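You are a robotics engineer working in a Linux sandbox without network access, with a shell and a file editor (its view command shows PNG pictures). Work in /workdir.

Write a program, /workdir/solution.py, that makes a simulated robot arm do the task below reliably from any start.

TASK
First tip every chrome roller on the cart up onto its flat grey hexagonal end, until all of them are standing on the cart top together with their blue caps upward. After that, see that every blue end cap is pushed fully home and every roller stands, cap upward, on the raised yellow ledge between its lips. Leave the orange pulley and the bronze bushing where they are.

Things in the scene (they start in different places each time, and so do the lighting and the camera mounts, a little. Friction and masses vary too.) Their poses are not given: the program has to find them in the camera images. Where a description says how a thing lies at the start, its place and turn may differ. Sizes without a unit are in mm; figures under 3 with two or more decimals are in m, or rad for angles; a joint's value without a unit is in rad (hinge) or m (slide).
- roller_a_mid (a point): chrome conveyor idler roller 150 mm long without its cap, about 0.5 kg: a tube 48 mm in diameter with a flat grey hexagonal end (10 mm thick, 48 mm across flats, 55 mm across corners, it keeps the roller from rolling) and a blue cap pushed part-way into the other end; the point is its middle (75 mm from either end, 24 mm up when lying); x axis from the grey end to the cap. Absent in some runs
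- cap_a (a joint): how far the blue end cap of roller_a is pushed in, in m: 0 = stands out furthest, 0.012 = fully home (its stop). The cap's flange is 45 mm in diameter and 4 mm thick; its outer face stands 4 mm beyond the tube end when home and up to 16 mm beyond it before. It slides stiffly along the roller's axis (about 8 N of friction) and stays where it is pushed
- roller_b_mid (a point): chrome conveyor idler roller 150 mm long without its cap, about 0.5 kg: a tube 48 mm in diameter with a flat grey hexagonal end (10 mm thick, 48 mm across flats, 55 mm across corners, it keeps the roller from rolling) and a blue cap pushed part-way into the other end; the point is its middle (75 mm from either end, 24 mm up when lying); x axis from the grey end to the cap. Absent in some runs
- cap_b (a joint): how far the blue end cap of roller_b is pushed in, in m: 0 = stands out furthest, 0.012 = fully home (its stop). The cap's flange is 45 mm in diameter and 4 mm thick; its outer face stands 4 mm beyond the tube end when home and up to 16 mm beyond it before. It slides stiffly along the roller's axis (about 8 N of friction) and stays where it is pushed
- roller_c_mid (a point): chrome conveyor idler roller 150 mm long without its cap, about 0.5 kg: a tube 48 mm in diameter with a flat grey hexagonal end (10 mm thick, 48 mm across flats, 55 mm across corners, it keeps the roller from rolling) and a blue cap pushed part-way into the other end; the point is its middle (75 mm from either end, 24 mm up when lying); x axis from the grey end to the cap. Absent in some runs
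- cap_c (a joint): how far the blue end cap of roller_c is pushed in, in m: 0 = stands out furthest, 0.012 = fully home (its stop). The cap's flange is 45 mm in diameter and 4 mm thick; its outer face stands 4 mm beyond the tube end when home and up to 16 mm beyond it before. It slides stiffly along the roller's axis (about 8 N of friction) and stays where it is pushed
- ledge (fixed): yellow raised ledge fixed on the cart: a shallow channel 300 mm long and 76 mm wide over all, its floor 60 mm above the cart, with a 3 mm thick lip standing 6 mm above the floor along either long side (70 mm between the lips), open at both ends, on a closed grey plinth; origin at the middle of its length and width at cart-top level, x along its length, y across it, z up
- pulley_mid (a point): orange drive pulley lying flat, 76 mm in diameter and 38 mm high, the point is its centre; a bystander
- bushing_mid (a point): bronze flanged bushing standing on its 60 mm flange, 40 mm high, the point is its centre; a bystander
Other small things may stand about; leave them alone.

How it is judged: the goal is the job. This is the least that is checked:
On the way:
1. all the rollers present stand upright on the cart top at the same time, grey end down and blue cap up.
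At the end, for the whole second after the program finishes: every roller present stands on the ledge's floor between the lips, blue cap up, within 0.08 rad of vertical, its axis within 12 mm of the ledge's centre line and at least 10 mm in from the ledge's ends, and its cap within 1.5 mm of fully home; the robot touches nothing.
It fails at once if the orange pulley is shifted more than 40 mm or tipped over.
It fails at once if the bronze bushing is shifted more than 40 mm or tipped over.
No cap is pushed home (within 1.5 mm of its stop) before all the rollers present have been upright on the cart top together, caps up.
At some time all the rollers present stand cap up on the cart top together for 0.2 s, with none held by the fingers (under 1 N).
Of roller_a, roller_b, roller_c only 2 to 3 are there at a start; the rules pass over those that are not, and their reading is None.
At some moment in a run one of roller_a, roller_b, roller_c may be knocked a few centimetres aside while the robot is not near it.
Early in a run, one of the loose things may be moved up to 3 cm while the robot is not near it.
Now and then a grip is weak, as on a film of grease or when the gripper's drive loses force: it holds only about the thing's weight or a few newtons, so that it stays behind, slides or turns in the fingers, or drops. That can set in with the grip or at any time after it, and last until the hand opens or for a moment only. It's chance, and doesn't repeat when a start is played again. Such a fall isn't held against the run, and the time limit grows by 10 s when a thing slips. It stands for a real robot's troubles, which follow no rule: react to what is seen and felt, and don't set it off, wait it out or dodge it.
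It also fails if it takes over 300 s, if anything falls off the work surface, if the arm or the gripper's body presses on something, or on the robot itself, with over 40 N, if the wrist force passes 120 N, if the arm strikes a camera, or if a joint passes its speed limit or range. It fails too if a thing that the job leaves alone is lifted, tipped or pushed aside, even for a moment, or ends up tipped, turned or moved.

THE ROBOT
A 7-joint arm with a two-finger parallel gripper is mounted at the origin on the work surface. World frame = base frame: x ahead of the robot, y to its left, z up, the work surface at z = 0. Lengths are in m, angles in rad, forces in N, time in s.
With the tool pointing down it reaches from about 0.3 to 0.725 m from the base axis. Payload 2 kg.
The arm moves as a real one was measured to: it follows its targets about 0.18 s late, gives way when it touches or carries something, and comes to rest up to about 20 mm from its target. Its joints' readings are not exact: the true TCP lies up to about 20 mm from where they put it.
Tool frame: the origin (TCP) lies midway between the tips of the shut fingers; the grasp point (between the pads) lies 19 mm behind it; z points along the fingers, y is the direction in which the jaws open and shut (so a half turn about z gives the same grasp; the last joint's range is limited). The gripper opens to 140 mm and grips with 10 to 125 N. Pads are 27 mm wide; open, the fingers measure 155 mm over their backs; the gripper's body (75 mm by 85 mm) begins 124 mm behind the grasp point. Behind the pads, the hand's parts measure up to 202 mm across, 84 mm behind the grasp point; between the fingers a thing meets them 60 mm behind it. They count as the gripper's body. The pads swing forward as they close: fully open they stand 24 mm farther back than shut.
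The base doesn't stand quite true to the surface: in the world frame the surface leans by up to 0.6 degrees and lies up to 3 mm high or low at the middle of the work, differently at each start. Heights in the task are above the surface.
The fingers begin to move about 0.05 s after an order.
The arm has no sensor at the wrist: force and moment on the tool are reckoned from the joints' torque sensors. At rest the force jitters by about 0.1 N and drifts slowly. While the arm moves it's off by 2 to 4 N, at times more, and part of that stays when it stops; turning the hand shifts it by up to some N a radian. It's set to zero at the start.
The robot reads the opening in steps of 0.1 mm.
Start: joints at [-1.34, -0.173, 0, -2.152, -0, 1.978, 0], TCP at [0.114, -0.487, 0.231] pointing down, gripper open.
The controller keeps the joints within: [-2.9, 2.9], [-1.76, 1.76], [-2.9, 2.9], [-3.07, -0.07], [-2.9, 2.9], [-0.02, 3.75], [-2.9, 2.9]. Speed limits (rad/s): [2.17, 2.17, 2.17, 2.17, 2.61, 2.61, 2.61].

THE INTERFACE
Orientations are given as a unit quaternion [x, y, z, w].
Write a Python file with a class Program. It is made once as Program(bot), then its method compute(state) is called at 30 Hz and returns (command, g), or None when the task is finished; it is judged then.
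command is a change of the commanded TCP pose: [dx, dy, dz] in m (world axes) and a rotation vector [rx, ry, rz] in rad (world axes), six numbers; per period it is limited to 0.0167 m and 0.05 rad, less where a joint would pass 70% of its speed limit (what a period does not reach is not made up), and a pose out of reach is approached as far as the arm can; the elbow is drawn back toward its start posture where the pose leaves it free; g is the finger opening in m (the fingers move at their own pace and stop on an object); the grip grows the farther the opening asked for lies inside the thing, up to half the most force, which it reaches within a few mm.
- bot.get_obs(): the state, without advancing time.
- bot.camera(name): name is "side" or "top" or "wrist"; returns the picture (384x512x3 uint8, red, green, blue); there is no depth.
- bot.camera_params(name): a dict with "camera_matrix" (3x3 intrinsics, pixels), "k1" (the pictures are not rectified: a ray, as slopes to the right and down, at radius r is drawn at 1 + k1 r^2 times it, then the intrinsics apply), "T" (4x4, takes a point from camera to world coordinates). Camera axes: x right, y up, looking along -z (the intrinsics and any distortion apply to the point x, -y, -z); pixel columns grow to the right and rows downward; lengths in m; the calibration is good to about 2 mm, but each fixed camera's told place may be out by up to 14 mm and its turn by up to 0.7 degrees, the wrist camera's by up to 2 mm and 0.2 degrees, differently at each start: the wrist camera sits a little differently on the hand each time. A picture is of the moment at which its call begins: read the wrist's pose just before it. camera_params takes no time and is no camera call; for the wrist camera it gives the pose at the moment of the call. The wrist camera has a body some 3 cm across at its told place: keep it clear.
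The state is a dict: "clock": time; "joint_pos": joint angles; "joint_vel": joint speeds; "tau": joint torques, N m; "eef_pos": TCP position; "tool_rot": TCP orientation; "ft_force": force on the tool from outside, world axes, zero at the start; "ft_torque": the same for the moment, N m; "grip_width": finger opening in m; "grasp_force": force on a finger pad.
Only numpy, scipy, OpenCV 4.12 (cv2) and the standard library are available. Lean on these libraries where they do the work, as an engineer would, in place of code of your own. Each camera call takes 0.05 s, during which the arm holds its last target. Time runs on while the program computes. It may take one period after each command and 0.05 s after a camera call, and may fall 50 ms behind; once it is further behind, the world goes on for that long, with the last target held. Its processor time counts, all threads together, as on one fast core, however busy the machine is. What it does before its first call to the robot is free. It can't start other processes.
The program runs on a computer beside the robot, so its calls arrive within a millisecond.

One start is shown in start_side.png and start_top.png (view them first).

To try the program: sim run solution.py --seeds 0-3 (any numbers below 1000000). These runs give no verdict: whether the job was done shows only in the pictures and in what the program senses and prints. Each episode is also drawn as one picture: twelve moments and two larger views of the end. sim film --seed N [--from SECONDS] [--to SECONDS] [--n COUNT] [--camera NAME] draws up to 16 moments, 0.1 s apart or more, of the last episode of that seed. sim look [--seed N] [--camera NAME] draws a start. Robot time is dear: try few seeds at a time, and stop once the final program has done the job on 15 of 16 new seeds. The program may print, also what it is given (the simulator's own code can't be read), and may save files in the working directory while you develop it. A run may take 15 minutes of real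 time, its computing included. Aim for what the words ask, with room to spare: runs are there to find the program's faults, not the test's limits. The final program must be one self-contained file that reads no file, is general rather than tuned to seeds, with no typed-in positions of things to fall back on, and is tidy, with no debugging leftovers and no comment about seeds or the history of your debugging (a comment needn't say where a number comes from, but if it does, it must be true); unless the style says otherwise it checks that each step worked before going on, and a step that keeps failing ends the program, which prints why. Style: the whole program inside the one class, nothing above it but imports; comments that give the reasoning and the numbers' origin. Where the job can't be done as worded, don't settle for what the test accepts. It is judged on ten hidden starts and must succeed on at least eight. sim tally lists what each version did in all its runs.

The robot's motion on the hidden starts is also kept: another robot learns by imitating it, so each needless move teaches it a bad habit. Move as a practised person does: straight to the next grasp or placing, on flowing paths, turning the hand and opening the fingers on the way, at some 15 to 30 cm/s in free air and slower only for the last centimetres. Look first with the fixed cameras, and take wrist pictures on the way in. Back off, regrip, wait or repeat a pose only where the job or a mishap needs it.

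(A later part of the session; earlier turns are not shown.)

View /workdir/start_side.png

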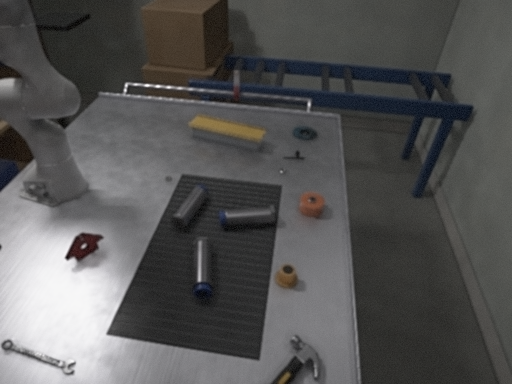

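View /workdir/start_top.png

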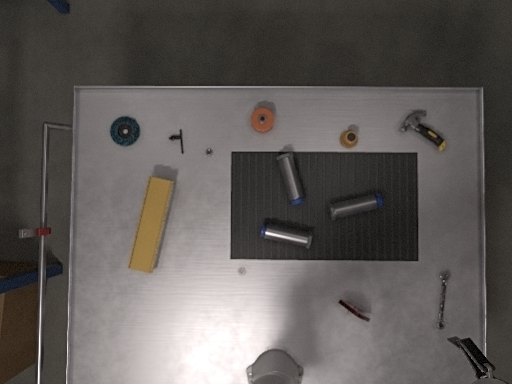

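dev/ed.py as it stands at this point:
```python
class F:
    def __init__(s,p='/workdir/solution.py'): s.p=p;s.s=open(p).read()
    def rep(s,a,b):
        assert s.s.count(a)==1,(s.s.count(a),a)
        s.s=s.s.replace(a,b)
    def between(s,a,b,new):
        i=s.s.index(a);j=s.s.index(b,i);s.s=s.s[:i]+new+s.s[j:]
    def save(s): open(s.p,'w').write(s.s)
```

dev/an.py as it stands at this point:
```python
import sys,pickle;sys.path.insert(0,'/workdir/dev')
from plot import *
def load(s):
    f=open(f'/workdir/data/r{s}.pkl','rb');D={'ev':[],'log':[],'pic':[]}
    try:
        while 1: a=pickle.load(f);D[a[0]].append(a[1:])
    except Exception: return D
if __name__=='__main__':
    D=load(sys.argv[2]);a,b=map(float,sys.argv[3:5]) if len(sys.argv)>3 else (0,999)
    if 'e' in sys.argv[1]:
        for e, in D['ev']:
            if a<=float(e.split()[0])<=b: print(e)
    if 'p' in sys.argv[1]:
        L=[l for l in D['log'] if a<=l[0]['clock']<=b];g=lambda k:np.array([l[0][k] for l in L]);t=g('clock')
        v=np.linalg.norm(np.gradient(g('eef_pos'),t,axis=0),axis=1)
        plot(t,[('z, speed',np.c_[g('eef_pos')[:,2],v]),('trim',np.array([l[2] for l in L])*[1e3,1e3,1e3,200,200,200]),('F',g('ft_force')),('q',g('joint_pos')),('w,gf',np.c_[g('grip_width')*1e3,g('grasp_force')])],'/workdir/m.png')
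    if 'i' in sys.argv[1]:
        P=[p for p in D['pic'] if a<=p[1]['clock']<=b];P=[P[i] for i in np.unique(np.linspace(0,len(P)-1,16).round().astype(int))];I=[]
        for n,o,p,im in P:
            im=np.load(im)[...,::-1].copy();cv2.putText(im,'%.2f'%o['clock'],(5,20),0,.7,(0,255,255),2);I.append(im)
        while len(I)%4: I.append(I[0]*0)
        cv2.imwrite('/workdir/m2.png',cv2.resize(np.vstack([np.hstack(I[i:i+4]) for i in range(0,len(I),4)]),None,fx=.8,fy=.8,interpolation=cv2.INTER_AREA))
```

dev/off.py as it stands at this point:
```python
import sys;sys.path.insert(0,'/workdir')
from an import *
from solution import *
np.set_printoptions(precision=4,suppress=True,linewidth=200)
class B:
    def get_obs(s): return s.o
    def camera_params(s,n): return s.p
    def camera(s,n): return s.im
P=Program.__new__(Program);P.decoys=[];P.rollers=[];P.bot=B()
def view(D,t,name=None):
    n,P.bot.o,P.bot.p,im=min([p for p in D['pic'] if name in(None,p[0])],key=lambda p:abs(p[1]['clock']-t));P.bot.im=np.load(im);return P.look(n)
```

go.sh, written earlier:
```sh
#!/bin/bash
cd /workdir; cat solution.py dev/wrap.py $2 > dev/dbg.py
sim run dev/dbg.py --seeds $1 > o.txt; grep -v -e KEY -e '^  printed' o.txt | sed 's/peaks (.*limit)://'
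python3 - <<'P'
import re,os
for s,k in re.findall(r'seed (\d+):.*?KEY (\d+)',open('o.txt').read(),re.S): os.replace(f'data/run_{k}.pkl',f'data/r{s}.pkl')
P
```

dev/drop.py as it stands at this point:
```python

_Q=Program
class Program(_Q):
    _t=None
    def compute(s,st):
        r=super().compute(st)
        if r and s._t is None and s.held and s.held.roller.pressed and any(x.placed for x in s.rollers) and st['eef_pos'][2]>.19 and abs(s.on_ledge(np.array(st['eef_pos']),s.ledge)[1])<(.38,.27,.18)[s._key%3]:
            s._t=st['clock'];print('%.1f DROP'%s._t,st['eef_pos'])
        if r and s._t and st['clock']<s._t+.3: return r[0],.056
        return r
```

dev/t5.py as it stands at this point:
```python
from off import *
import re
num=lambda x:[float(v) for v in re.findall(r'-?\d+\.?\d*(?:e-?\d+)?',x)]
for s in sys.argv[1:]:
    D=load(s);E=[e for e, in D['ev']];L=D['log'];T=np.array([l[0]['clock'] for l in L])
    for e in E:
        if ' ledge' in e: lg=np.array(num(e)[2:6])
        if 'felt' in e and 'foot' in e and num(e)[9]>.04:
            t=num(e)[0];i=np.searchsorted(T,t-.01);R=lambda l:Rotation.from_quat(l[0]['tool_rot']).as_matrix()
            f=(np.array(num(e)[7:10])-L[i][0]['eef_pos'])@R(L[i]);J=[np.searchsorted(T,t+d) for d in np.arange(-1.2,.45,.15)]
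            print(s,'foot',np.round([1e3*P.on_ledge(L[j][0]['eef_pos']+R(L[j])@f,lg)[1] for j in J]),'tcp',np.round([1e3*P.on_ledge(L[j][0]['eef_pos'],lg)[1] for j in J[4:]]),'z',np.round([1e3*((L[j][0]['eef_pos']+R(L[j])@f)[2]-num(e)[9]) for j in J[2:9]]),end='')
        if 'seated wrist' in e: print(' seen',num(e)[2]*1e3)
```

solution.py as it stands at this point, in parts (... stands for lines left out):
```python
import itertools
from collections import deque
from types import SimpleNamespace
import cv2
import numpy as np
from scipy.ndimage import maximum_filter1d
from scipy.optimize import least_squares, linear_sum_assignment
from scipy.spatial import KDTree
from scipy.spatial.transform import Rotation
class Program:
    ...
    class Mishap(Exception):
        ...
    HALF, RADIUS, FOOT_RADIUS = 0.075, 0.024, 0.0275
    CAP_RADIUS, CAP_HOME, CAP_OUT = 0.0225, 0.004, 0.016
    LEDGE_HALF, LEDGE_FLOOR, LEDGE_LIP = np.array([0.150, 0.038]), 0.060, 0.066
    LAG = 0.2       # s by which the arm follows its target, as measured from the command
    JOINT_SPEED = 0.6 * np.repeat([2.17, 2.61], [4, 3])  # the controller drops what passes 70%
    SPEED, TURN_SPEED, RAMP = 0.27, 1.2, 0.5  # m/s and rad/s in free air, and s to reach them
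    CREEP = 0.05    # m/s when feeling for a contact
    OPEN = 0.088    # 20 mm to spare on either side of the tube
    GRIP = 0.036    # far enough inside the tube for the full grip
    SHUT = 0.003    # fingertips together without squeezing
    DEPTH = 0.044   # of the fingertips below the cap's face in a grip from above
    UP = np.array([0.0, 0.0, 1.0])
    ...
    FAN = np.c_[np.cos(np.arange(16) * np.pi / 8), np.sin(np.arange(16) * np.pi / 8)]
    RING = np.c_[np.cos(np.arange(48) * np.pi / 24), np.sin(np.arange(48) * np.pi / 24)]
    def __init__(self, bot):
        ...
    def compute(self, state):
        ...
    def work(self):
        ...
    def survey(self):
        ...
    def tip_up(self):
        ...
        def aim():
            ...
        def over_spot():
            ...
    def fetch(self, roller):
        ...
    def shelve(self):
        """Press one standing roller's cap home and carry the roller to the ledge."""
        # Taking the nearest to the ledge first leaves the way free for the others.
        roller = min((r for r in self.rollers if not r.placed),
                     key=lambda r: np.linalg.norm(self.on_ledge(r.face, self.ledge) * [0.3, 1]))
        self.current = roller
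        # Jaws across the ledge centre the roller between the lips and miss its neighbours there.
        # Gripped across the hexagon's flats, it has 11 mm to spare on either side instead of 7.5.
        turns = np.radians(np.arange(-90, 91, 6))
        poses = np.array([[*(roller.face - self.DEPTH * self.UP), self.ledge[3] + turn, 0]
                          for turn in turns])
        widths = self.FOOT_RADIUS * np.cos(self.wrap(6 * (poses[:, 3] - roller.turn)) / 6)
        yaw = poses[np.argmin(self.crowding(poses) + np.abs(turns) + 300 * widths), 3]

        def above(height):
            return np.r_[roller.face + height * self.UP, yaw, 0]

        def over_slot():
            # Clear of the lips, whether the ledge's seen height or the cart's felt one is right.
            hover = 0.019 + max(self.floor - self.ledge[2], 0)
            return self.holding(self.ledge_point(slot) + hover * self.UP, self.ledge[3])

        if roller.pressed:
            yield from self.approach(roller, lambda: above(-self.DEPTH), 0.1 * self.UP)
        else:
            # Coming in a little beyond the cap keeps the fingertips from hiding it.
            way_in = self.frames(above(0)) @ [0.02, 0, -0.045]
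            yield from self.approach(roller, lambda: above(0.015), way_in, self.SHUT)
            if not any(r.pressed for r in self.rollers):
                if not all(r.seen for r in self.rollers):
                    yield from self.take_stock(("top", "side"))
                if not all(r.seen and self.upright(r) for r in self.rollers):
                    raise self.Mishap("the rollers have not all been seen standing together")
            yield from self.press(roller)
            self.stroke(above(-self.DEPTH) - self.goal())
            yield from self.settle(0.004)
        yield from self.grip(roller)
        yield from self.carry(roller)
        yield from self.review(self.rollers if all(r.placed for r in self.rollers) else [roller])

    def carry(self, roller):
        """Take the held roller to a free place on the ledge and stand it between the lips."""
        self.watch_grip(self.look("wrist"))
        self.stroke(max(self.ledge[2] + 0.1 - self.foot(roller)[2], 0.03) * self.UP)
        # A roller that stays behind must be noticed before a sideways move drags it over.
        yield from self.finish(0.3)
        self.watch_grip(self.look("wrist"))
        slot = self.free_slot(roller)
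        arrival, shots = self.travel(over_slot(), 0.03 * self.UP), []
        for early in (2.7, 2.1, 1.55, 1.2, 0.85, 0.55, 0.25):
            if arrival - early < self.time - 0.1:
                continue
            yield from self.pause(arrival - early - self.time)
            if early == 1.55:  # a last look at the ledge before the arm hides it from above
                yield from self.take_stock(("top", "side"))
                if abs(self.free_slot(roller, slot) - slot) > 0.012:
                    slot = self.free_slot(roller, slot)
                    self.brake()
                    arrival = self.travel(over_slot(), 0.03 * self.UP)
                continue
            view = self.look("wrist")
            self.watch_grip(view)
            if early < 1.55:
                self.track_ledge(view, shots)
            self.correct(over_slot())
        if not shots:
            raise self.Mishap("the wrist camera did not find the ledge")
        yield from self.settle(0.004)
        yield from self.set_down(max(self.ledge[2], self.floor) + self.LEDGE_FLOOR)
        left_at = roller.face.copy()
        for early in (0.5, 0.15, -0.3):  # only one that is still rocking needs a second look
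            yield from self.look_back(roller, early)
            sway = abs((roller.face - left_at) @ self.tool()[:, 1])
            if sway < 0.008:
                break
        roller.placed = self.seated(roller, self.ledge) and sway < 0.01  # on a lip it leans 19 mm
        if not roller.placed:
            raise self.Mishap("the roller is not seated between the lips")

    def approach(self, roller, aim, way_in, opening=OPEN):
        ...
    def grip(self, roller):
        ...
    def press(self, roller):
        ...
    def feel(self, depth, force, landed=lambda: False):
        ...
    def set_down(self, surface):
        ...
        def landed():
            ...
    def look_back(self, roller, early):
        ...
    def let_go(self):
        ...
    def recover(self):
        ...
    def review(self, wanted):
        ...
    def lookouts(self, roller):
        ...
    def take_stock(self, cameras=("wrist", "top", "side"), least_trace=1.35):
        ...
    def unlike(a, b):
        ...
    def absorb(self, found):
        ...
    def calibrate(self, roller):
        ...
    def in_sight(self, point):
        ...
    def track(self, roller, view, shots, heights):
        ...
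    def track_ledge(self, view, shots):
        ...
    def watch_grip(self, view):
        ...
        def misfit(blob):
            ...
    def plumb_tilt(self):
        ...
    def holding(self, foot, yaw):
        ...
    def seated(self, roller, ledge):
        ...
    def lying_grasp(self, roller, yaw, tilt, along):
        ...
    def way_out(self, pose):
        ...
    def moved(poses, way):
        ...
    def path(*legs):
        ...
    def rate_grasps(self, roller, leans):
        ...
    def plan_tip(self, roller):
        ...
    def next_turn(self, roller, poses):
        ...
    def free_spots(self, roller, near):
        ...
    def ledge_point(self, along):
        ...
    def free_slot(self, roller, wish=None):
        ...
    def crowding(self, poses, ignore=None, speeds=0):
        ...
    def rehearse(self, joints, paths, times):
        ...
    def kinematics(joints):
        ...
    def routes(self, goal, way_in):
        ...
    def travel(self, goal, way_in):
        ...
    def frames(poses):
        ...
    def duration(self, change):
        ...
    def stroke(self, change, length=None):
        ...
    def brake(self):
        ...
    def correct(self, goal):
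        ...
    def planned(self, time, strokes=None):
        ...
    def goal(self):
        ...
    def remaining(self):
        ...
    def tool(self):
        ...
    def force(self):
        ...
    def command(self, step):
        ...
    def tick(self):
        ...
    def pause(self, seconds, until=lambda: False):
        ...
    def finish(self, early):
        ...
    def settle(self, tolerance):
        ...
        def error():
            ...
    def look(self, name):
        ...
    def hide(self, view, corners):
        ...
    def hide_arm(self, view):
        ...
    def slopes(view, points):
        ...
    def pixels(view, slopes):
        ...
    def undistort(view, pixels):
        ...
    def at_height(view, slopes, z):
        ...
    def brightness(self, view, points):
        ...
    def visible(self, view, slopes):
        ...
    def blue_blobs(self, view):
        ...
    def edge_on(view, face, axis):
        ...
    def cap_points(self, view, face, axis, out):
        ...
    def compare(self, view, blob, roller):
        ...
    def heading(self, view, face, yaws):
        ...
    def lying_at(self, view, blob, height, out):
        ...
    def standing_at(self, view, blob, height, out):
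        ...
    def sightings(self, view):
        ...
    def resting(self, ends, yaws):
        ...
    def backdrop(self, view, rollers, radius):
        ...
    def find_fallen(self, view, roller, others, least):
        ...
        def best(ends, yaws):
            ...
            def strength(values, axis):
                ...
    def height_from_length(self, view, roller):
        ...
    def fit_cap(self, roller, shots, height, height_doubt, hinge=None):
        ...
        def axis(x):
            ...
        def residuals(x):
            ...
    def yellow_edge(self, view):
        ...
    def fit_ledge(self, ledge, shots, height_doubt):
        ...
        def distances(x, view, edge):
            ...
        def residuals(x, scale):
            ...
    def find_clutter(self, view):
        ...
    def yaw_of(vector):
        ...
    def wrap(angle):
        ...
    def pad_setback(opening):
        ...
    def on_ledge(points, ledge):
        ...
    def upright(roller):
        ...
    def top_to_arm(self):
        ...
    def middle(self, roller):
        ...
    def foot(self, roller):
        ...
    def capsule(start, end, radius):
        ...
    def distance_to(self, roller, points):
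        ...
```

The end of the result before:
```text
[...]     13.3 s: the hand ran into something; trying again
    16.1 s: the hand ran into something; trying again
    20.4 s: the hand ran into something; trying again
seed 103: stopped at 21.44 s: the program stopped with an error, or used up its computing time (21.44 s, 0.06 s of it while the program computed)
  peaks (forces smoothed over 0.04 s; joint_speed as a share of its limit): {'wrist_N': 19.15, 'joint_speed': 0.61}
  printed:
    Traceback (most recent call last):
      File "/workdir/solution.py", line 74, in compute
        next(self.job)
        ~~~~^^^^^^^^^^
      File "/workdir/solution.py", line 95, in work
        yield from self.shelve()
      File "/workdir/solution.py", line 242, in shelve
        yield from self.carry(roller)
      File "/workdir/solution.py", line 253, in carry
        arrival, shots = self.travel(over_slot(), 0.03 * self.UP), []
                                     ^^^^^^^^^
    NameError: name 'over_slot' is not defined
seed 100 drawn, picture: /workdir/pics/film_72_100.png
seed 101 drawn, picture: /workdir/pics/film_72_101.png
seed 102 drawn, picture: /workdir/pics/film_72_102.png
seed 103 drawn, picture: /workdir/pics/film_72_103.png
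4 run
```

```bash
cd /workdir/dev && python3 - <<'E'
from ed import F
f=F()
i=f.s.index("        def over_slot():");j=f.s.index("        if roller.pressed:\n            yield from self.approach")
blk=f.s[i:j];f.s=f.s[:i]+f.s[j:]
f.rep('''stand it between the lips."""\n''','''stand it between the lips."""\n'''+blk)
f.save()
E
cat > lint.py <<'E'
import symtable,builtins
t=symtable.symtable(open('/workdir/solution.py').read(),'s','exec');top={s.get_name() for s in t.get_symbols()}
def w(t):
    for s in t.get_symbols():
        if s.is_global() and s.get_name() not in top and not hasattr(builtins,s.get_name()): print('UNDEFINED',t.get_name(),s.get_name())
    for c in t.get_children(): w(c)
w(t)
E
python3 lint.py; printf '\n_Q=Program\nclass Program(_Q):\n    def compute(s,st):\n        return None if st["clock"]>12 else super().compute(st)\n' > short.py; cd ..; dev/go.sh 102 dev/short.py; python3 dev/an.py epi 102 0 12 | cut -c1-160
```

View /workdir/m2.png

View /workdir/m.png

```text
seed 102: ran (13.32 s)
   {'wrist_N': 27.02, 'joint_speed': 0.33}
    3.5 s: the hand ran into something; trying again
    7.6 s: the hand ran into something; trying again
    10.6 s: the hand ran into something; trying again
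seed 102 drawn, picture: /workdir/pics/film_73_102.png
1 run
0.00 plan 8.045268613002841 [-2.4435  0.7679  0.    ] [ 0.586  -0.1259 -1.7453]
0.08 plan 11.77748186970466 [-1.0123  0.4887  0.    ] [ 0.5201 -0.1321 -1.7104]
0.12 travel [ 0.6817 -0.1812  0.0164 -2.4435  0.7679] T 3.2 zmax 0.229 crowd 0.0 strain 0.7 cpu 0.016
1.75   track True [ 0.5859 -0.2696  0.0221] -2.46 0.016 floor 0.0 [] 16
2.10   track True [ 0.5921 -0.2658  0.0118] -2.46 0.016 floor 0.0 [0.01] 16
2.45   track True [ 0.5917 -0.2637  0.0135] -2.46 0.016 floor 0.0 [0.013] 16
2.70   track True [ 0.5929 -0.2622  0.0132] -2.46 0.016 floor 0.0 [-0.001] 16
2.92   track True [ 0.5947 -0.261   0.0074] -2.46 0.016 floor 0.0 [0.001] 16
3.10   track True [ 0.5952 -0.2609  0.0072] -2.46 0.016 floor 0.0 [0.004] 16
3.52 RECOVER
4.77 stock unseen 1 [ 0.5916 -0.2623  0.024   0.    ] [ 0.5497 -0.3495  0.024   0.    ]
4.77 plan 5.712019454207792 [-2.4609  0.7679  0.    ] [ 0.6023 -0.1451 -1.7628]
4.80 plan 11.020369815731218 [-1.0123  0.4887  0.    ] [ 0.5015 -0.1523  1.0821]
4.83 travel [ 0.668  -0.2004  0.0164 -2.4609  0.7679] T 1.2 zmax 0.084 crowd 0.0 strain 0.1 cpu 0.019
4.83   track True [ 0.5935 -0.2612  0.0183] -2.44 0.0147 floor 0.0 [0.018] 12
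5.12   track True [ 0.5947 -0.2608  0.0097] -2.46 0.0155 floor 0.0 [0.002] 16
5.37   track True [ 0.5959 -0.26    0.0028] -2.46 0.0152 floor 0.0 [0.002] 16
5.58   track True [ 0.5957 -0.26    0.0042] -2.46 0.0151 floor 0.0 [0.002] 16
5.80   track True [ 0.5959 -0.2602  0.0049] -2.46 0.0151 floor 0.0 [0.004] 16
7.62 RECOVER
8.87 stock unseen 1 [ 0.5959 -0.2602  0.0049  0.    ] [ 0.5497 -0.3495  0.024   0.    ]
8.87 plan 5.905495668681764 [-2.4609  0.7679  0.    ] [ 0.606  -0.1435 -1.7628]
8.90 plan 11.045232358977652 [-1.0123  0.4887  0.    ] [ 0.5015 -0.1523  1.0821]
8.93 travel [ 0.6717 -0.1989 -0.0027 -2.4609  0.7679] T 1.4 zmax 0.081 crowd 0.0 strain 0.4 cpu 0.019
9.10   track True [ 0.6111 -0.2834  0.0219] -2.46 0.0132 floor 0.0 [0.021] 16
9.42   track True [ 0.6122 -0.2823  0.0143] -2.46 0.0132 floor 0.0 [0.003] 16
9.67   track True [ 0.6131 -0.2812  0.0097] -2.46 0.0133 floor 0.0 [0.001] 16
9.88   track True [ 0.6128 -0.2812  0.0104] -2.46 0.0136 floor 0.0 [0.002] 16
10.07   track True [ 0.6129 -0.2813  0.0087] -2.46 0.0141 floor 0.0 [0.003] 16
10.58 RECOVER
11.83 stock unseen 1 [ 0.6078 -0.2828  0.024   0.    ] [ 0.5497 -0.3495  0.024   0.    ]
11.83 plan 5.7462158698892765 [-2.4609  0.7679  0.    ] [ 0.587  -0.1668 -1.7628]
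11.87 plan 9.634001479735636 [-1.0123  0.4887  0.    ] [ 0.5015 -0.2123  1.0821]
11.90 travel [ 0.6828 -0.2222  0.0164 -2.4609  0.7679] T 1.2 zmax 0.085 crowd 0.0 strain 0.1 cpu 0.019
11.90   track True [ 0.6094 -0.2817  0.0181] -2.46 0.0153 floor 0.0 [0.018] 12
```

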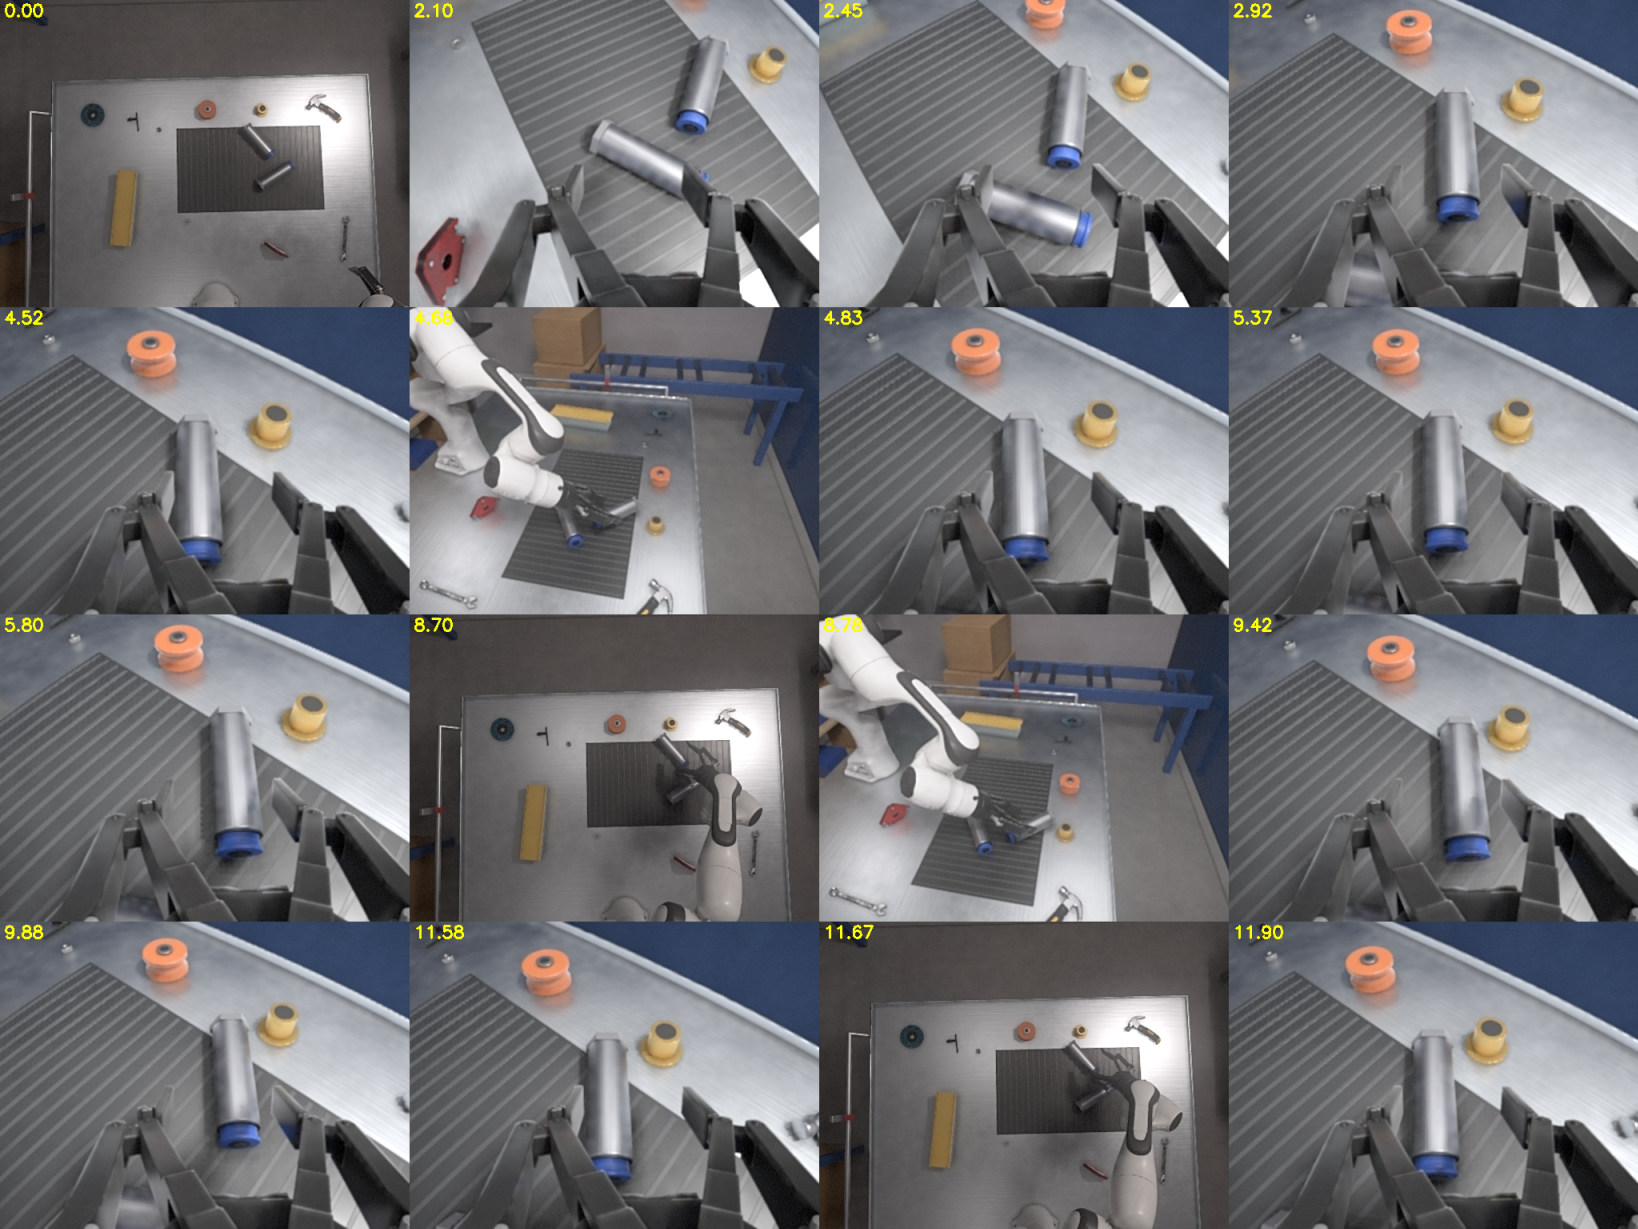

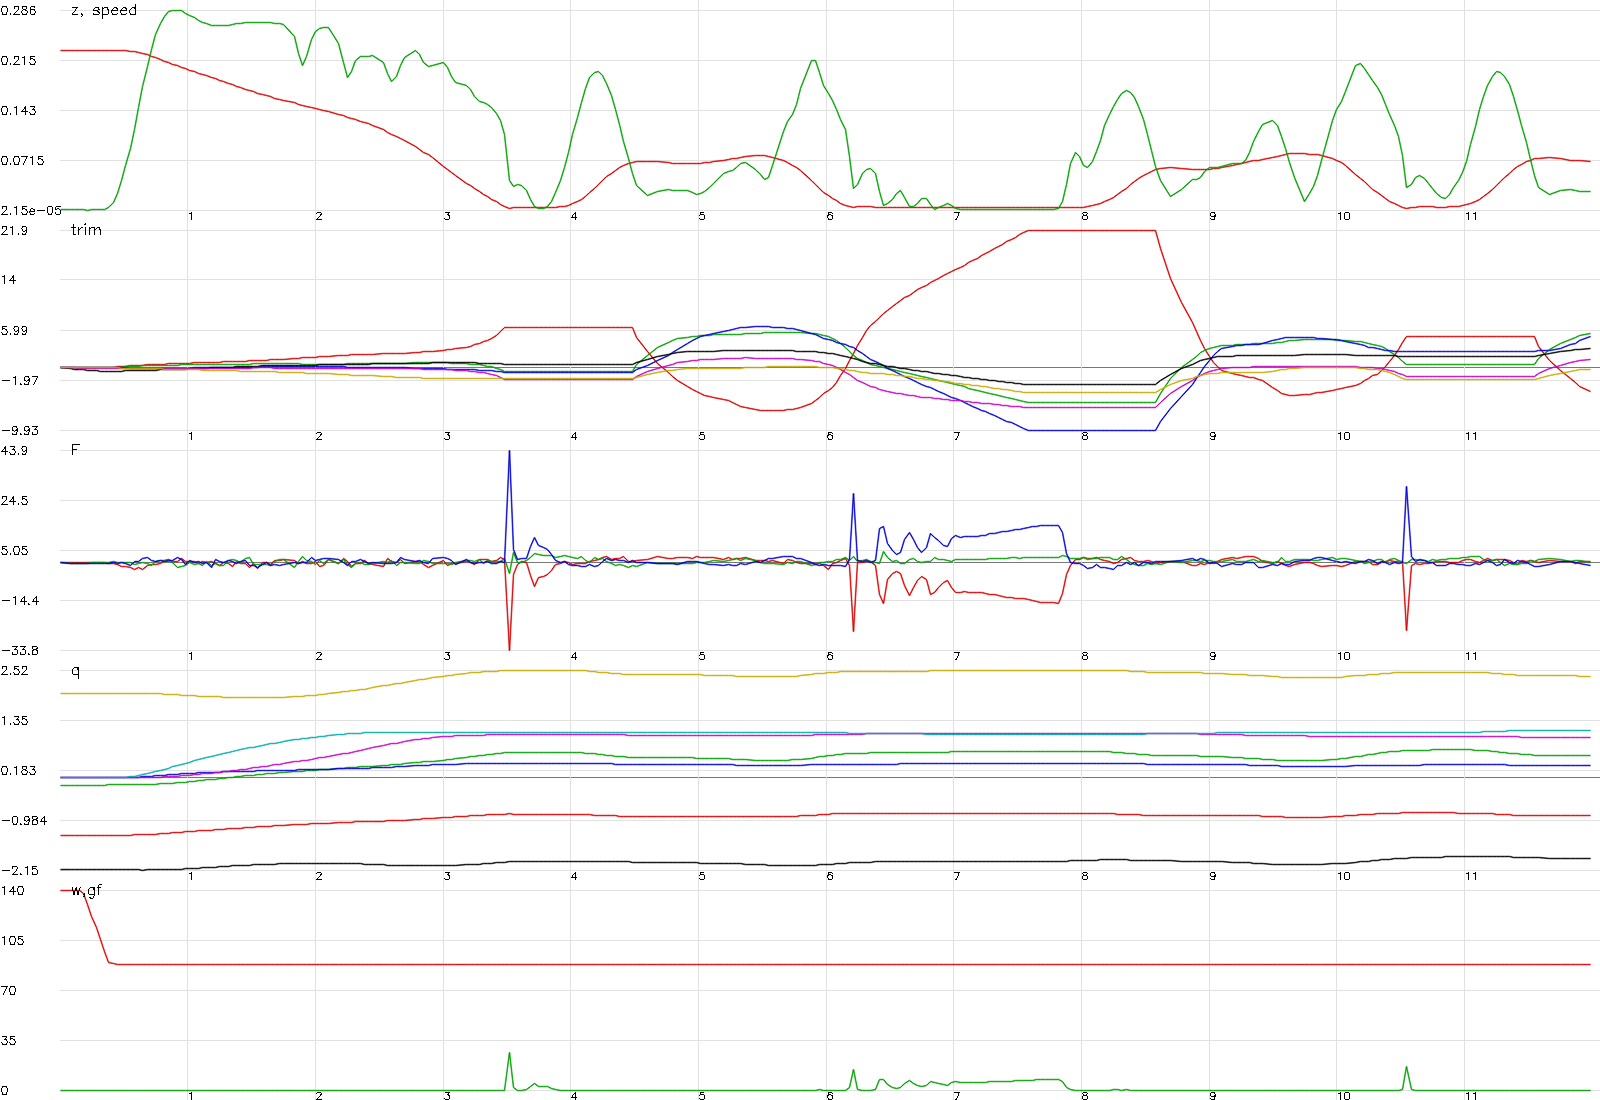

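```bash
cd /workdir/dev && cp ../data/r102.pkl ../data/r8102.pkl; cat > t9.py <<'E'
from off import *
import re
num=lambda x:[float(v) for v in re.findall(r'-?\d+\.?\d*(?:e-?\d+)?',x)]
o=Program.height_from_length;rec=[]
def h(s,v,r): x=o(s,v,r);rec.append((r.face[2],x,s.edge_on(v,r.face,r.axis)));return x
Program.height_from_length=h
for s in (8102,3,4,9,*range(17,36)):
    D=load(s);view(D,0,'top');P.rollers=[];P.decoys=[];P.floor=0;P.bare_cart=None;P.survey();out=[];sh=[];hs=[];r=None
    for e, in D['ev']:
        n=num(e)
        if n[0]>27: break
        if 'track True' in e and n[3]<.07:
            P.floor=n[6];r=min(P.rollers,key=lambda r:np.linalg.norm(r.face-n[1:4]));P.track(r,view(D,n[0],'wrist'),sh,hs)
        if ('gripped' in e or 'RECOVER' in e) and sh:
            out.append('[fl %d: size %s len %s eo %.1f => %d]'%(P.floor*1e3,[round(x[0]*1e3-24) for x in rec[-3:]],[round(x[1]*1e3-24) for x in rec[-3:]],rec[-1][2] if rec else 0,r.face[2]*1e3-24));sh=[];hs=[];rec.clear()
    print(s,*out)
E
python3 t9.py
```

```text
8102 [fl 0: size [-3, -2, -3] len [-25, -23, -20] eo 0.6 => -16] [fl 0: size [-12, -11, -9] len [-22, -22, -20] eo 0.6 => -19] [fl 0: size [-1, 0, 2] len [-23, -22, -21] eo 0.6 => -15]
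3 [fl 0: size [-1, 0, 4] len [1, 0, 0] eo 0.6 => 1] [fl 1: size [] len [] eo 0.0 => -2] [fl -2: size [0, 4, 10] len [4, 4, 4] eo 0.7 => 5]
4 [fl 0: size [4, 4, 9] len [5, 9, 10] eo 0.6 => 9] [fl 9: size [] len [] eo 0.0 => 3] [fl 3: size [9, 7, 4] len [11, 13, 12] eo 1.0 => 10]
9 [fl 0: size [-1, -2, -6] len [-6, -5, -4] eo 0.6 => -5] [fl -5: size [3, 1, -5] len [-5, -4, -3] eo 0.7 => -3] [fl -3: size [2, 1, 0] len [11, 11, 12] eo 1.0 => 9]
17 [fl 0: size [] len [] eo 0.0 => 2] [fl 2: size [] len [] eo 0.0 => 1] [fl 1: size [7, 7, 6] len [2, 0, 0] eo 0.7 => 1] [fl 2: size [8, 5, 1] len [0, 1, 2] eo 0.8 => 1]
18 [fl 0: size [] len [] eo 0.0 => 3] [fl 3: size [] len [] eo 0.0 => 5] [fl 5: size [11, 11, 12] len [19, 19, 16] eo 1.0 => 18]
19 [fl 0: size [3, 5, 10] len [11, 9, 7] eo 0.6 => 9] [fl 9: size [6, 2, -3] len [6, 4, 2] eo 0.3 => 0]
20 [fl 0: size [9, 9, 10] len [1, 1, 1] eo 0.4 => 4] [fl 4: size [0, 1, 1] len [4, 4, 4] eo 0.6 => 2]
21 [fl 0: size [] len [] eo 0.0 => 6] [fl 6: size [7, 6, 8] len [7, 10, 13] eo 0.4 => 9]
22 [fl 0: size [-5, -3, -4] len [-10, -9, -5] eo 0.6 => -7] [fl -7: size [3, -2, -9] len [-4, -4, -4] eo 0.8 => -5]
23 [fl 0: size [8, 11, 12] len [10, 9, 9] eo 0.6 => 10] [fl 10: size [11, 16, 23] len [8, 8, 8] eo 0.8 => 11] [fl 11: size [17, 14, 13] len [16, 16, 15] eo 1.0 => 15]
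24 [fl 0: size [-4, -6, -8] len [-10, -8, -7] eo 0.6 => -8] [fl -8: size [] len [] eo 0.0 => 3] [fl 3: size [5, 7] len [21, 10] eo 0.1 => 4]
25 [fl 0: size [5, 3, 0] len [-7, -5, -3] eo 0.6 => -3] [fl -3: size [5, 4, 3] len [10, 10, 10] eo 0.4 => 8] [fl 8: size [7, -2, -2] len [1, 4, 2] eo 1.0 => 0]
26 [fl 0: size [1, 4, 2] len [12, -9, -9] eo 0.5 => -6] [fl -6: size [-2, 6, 0] len [6, 1, 3] eo 1.0 => 2] [fl 2: size [7, 10, 10] len [14, 10, 7] eo 1.0 => 10]
27 [fl 0: size [2, 2, 5] len [8, 7, 8] eo 0.3 => 6] [fl 6: size [13, 14, 13] len [11, 9, 7] eo 1.0 => 9] [fl 9: size [9, 8, 7] len [-1, -1, 0] eo 0.9 => 0]
28 [fl 0: size [12] len [9] eo 0.3 => 12] [fl 12: size [3] len [22] eo 0.3 => 2] [fl 2: size [9, 13, 14] len [8, 9, 10] eo 0.4 => 10] [fl 10: size [11, 10, 9] len [7, 7, 4] eo 1.0 => 6]
29 [fl 0: size [7, 9, 10] len [17, 15, 13] eo 0.3 => 13] [fl 13: size [13, 16] len [8, 8] eo 1.0 => 8]
30 [fl 0: size [] len [] eo 0.0 => 0] [fl 0: size [3] len [3] eo 0.1 => 2] [fl 2: size [] len [] eo 0.0 => 0] [fl 0: size [-2, 0, -6] len [3, 4, 4] eo 1.0 => 1]
31 [fl 0: size [1, 1, -3] len [-7, -8, -7] eo 0.5 => -6] [fl -6: size [-9, -3, -1] len [-6, -7, -7] eo 0.6 => -5] [fl -5: size [6, 6, 6] len [11, 11, 10] eo 0.1 => 9]
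32 [fl 0: size [5, 10, 8] len [9, 7, 8] eo 0.8 => 8] [fl 8: size [10, 13, 12] len [7, 3, 1] eo 1.0 => 3]
33 [fl 0: size [-3, -1, 1] len [-7, -5, -3] eo 0.6 => -2] [fl -2: size [6, 5, 5] len [7, 8, 8] eo 0.2 => 7] [fl 7: size [8, 6, 7] len [9, 10, 9] eo 0.1 => 6]
34 [fl 0: size [] len [] eo 0.0 => 0] [fl 0: size [6, 7, 10] len [3, 2, 2] eo 0.6 => 3]
35 [fl 0: size [3, 4, 8] len [8, 7, 5] eo 0.6 => 7] [fl 7: size [3, 1, 1] len [-6, -3, -2] eo 1.0 => -2]
```

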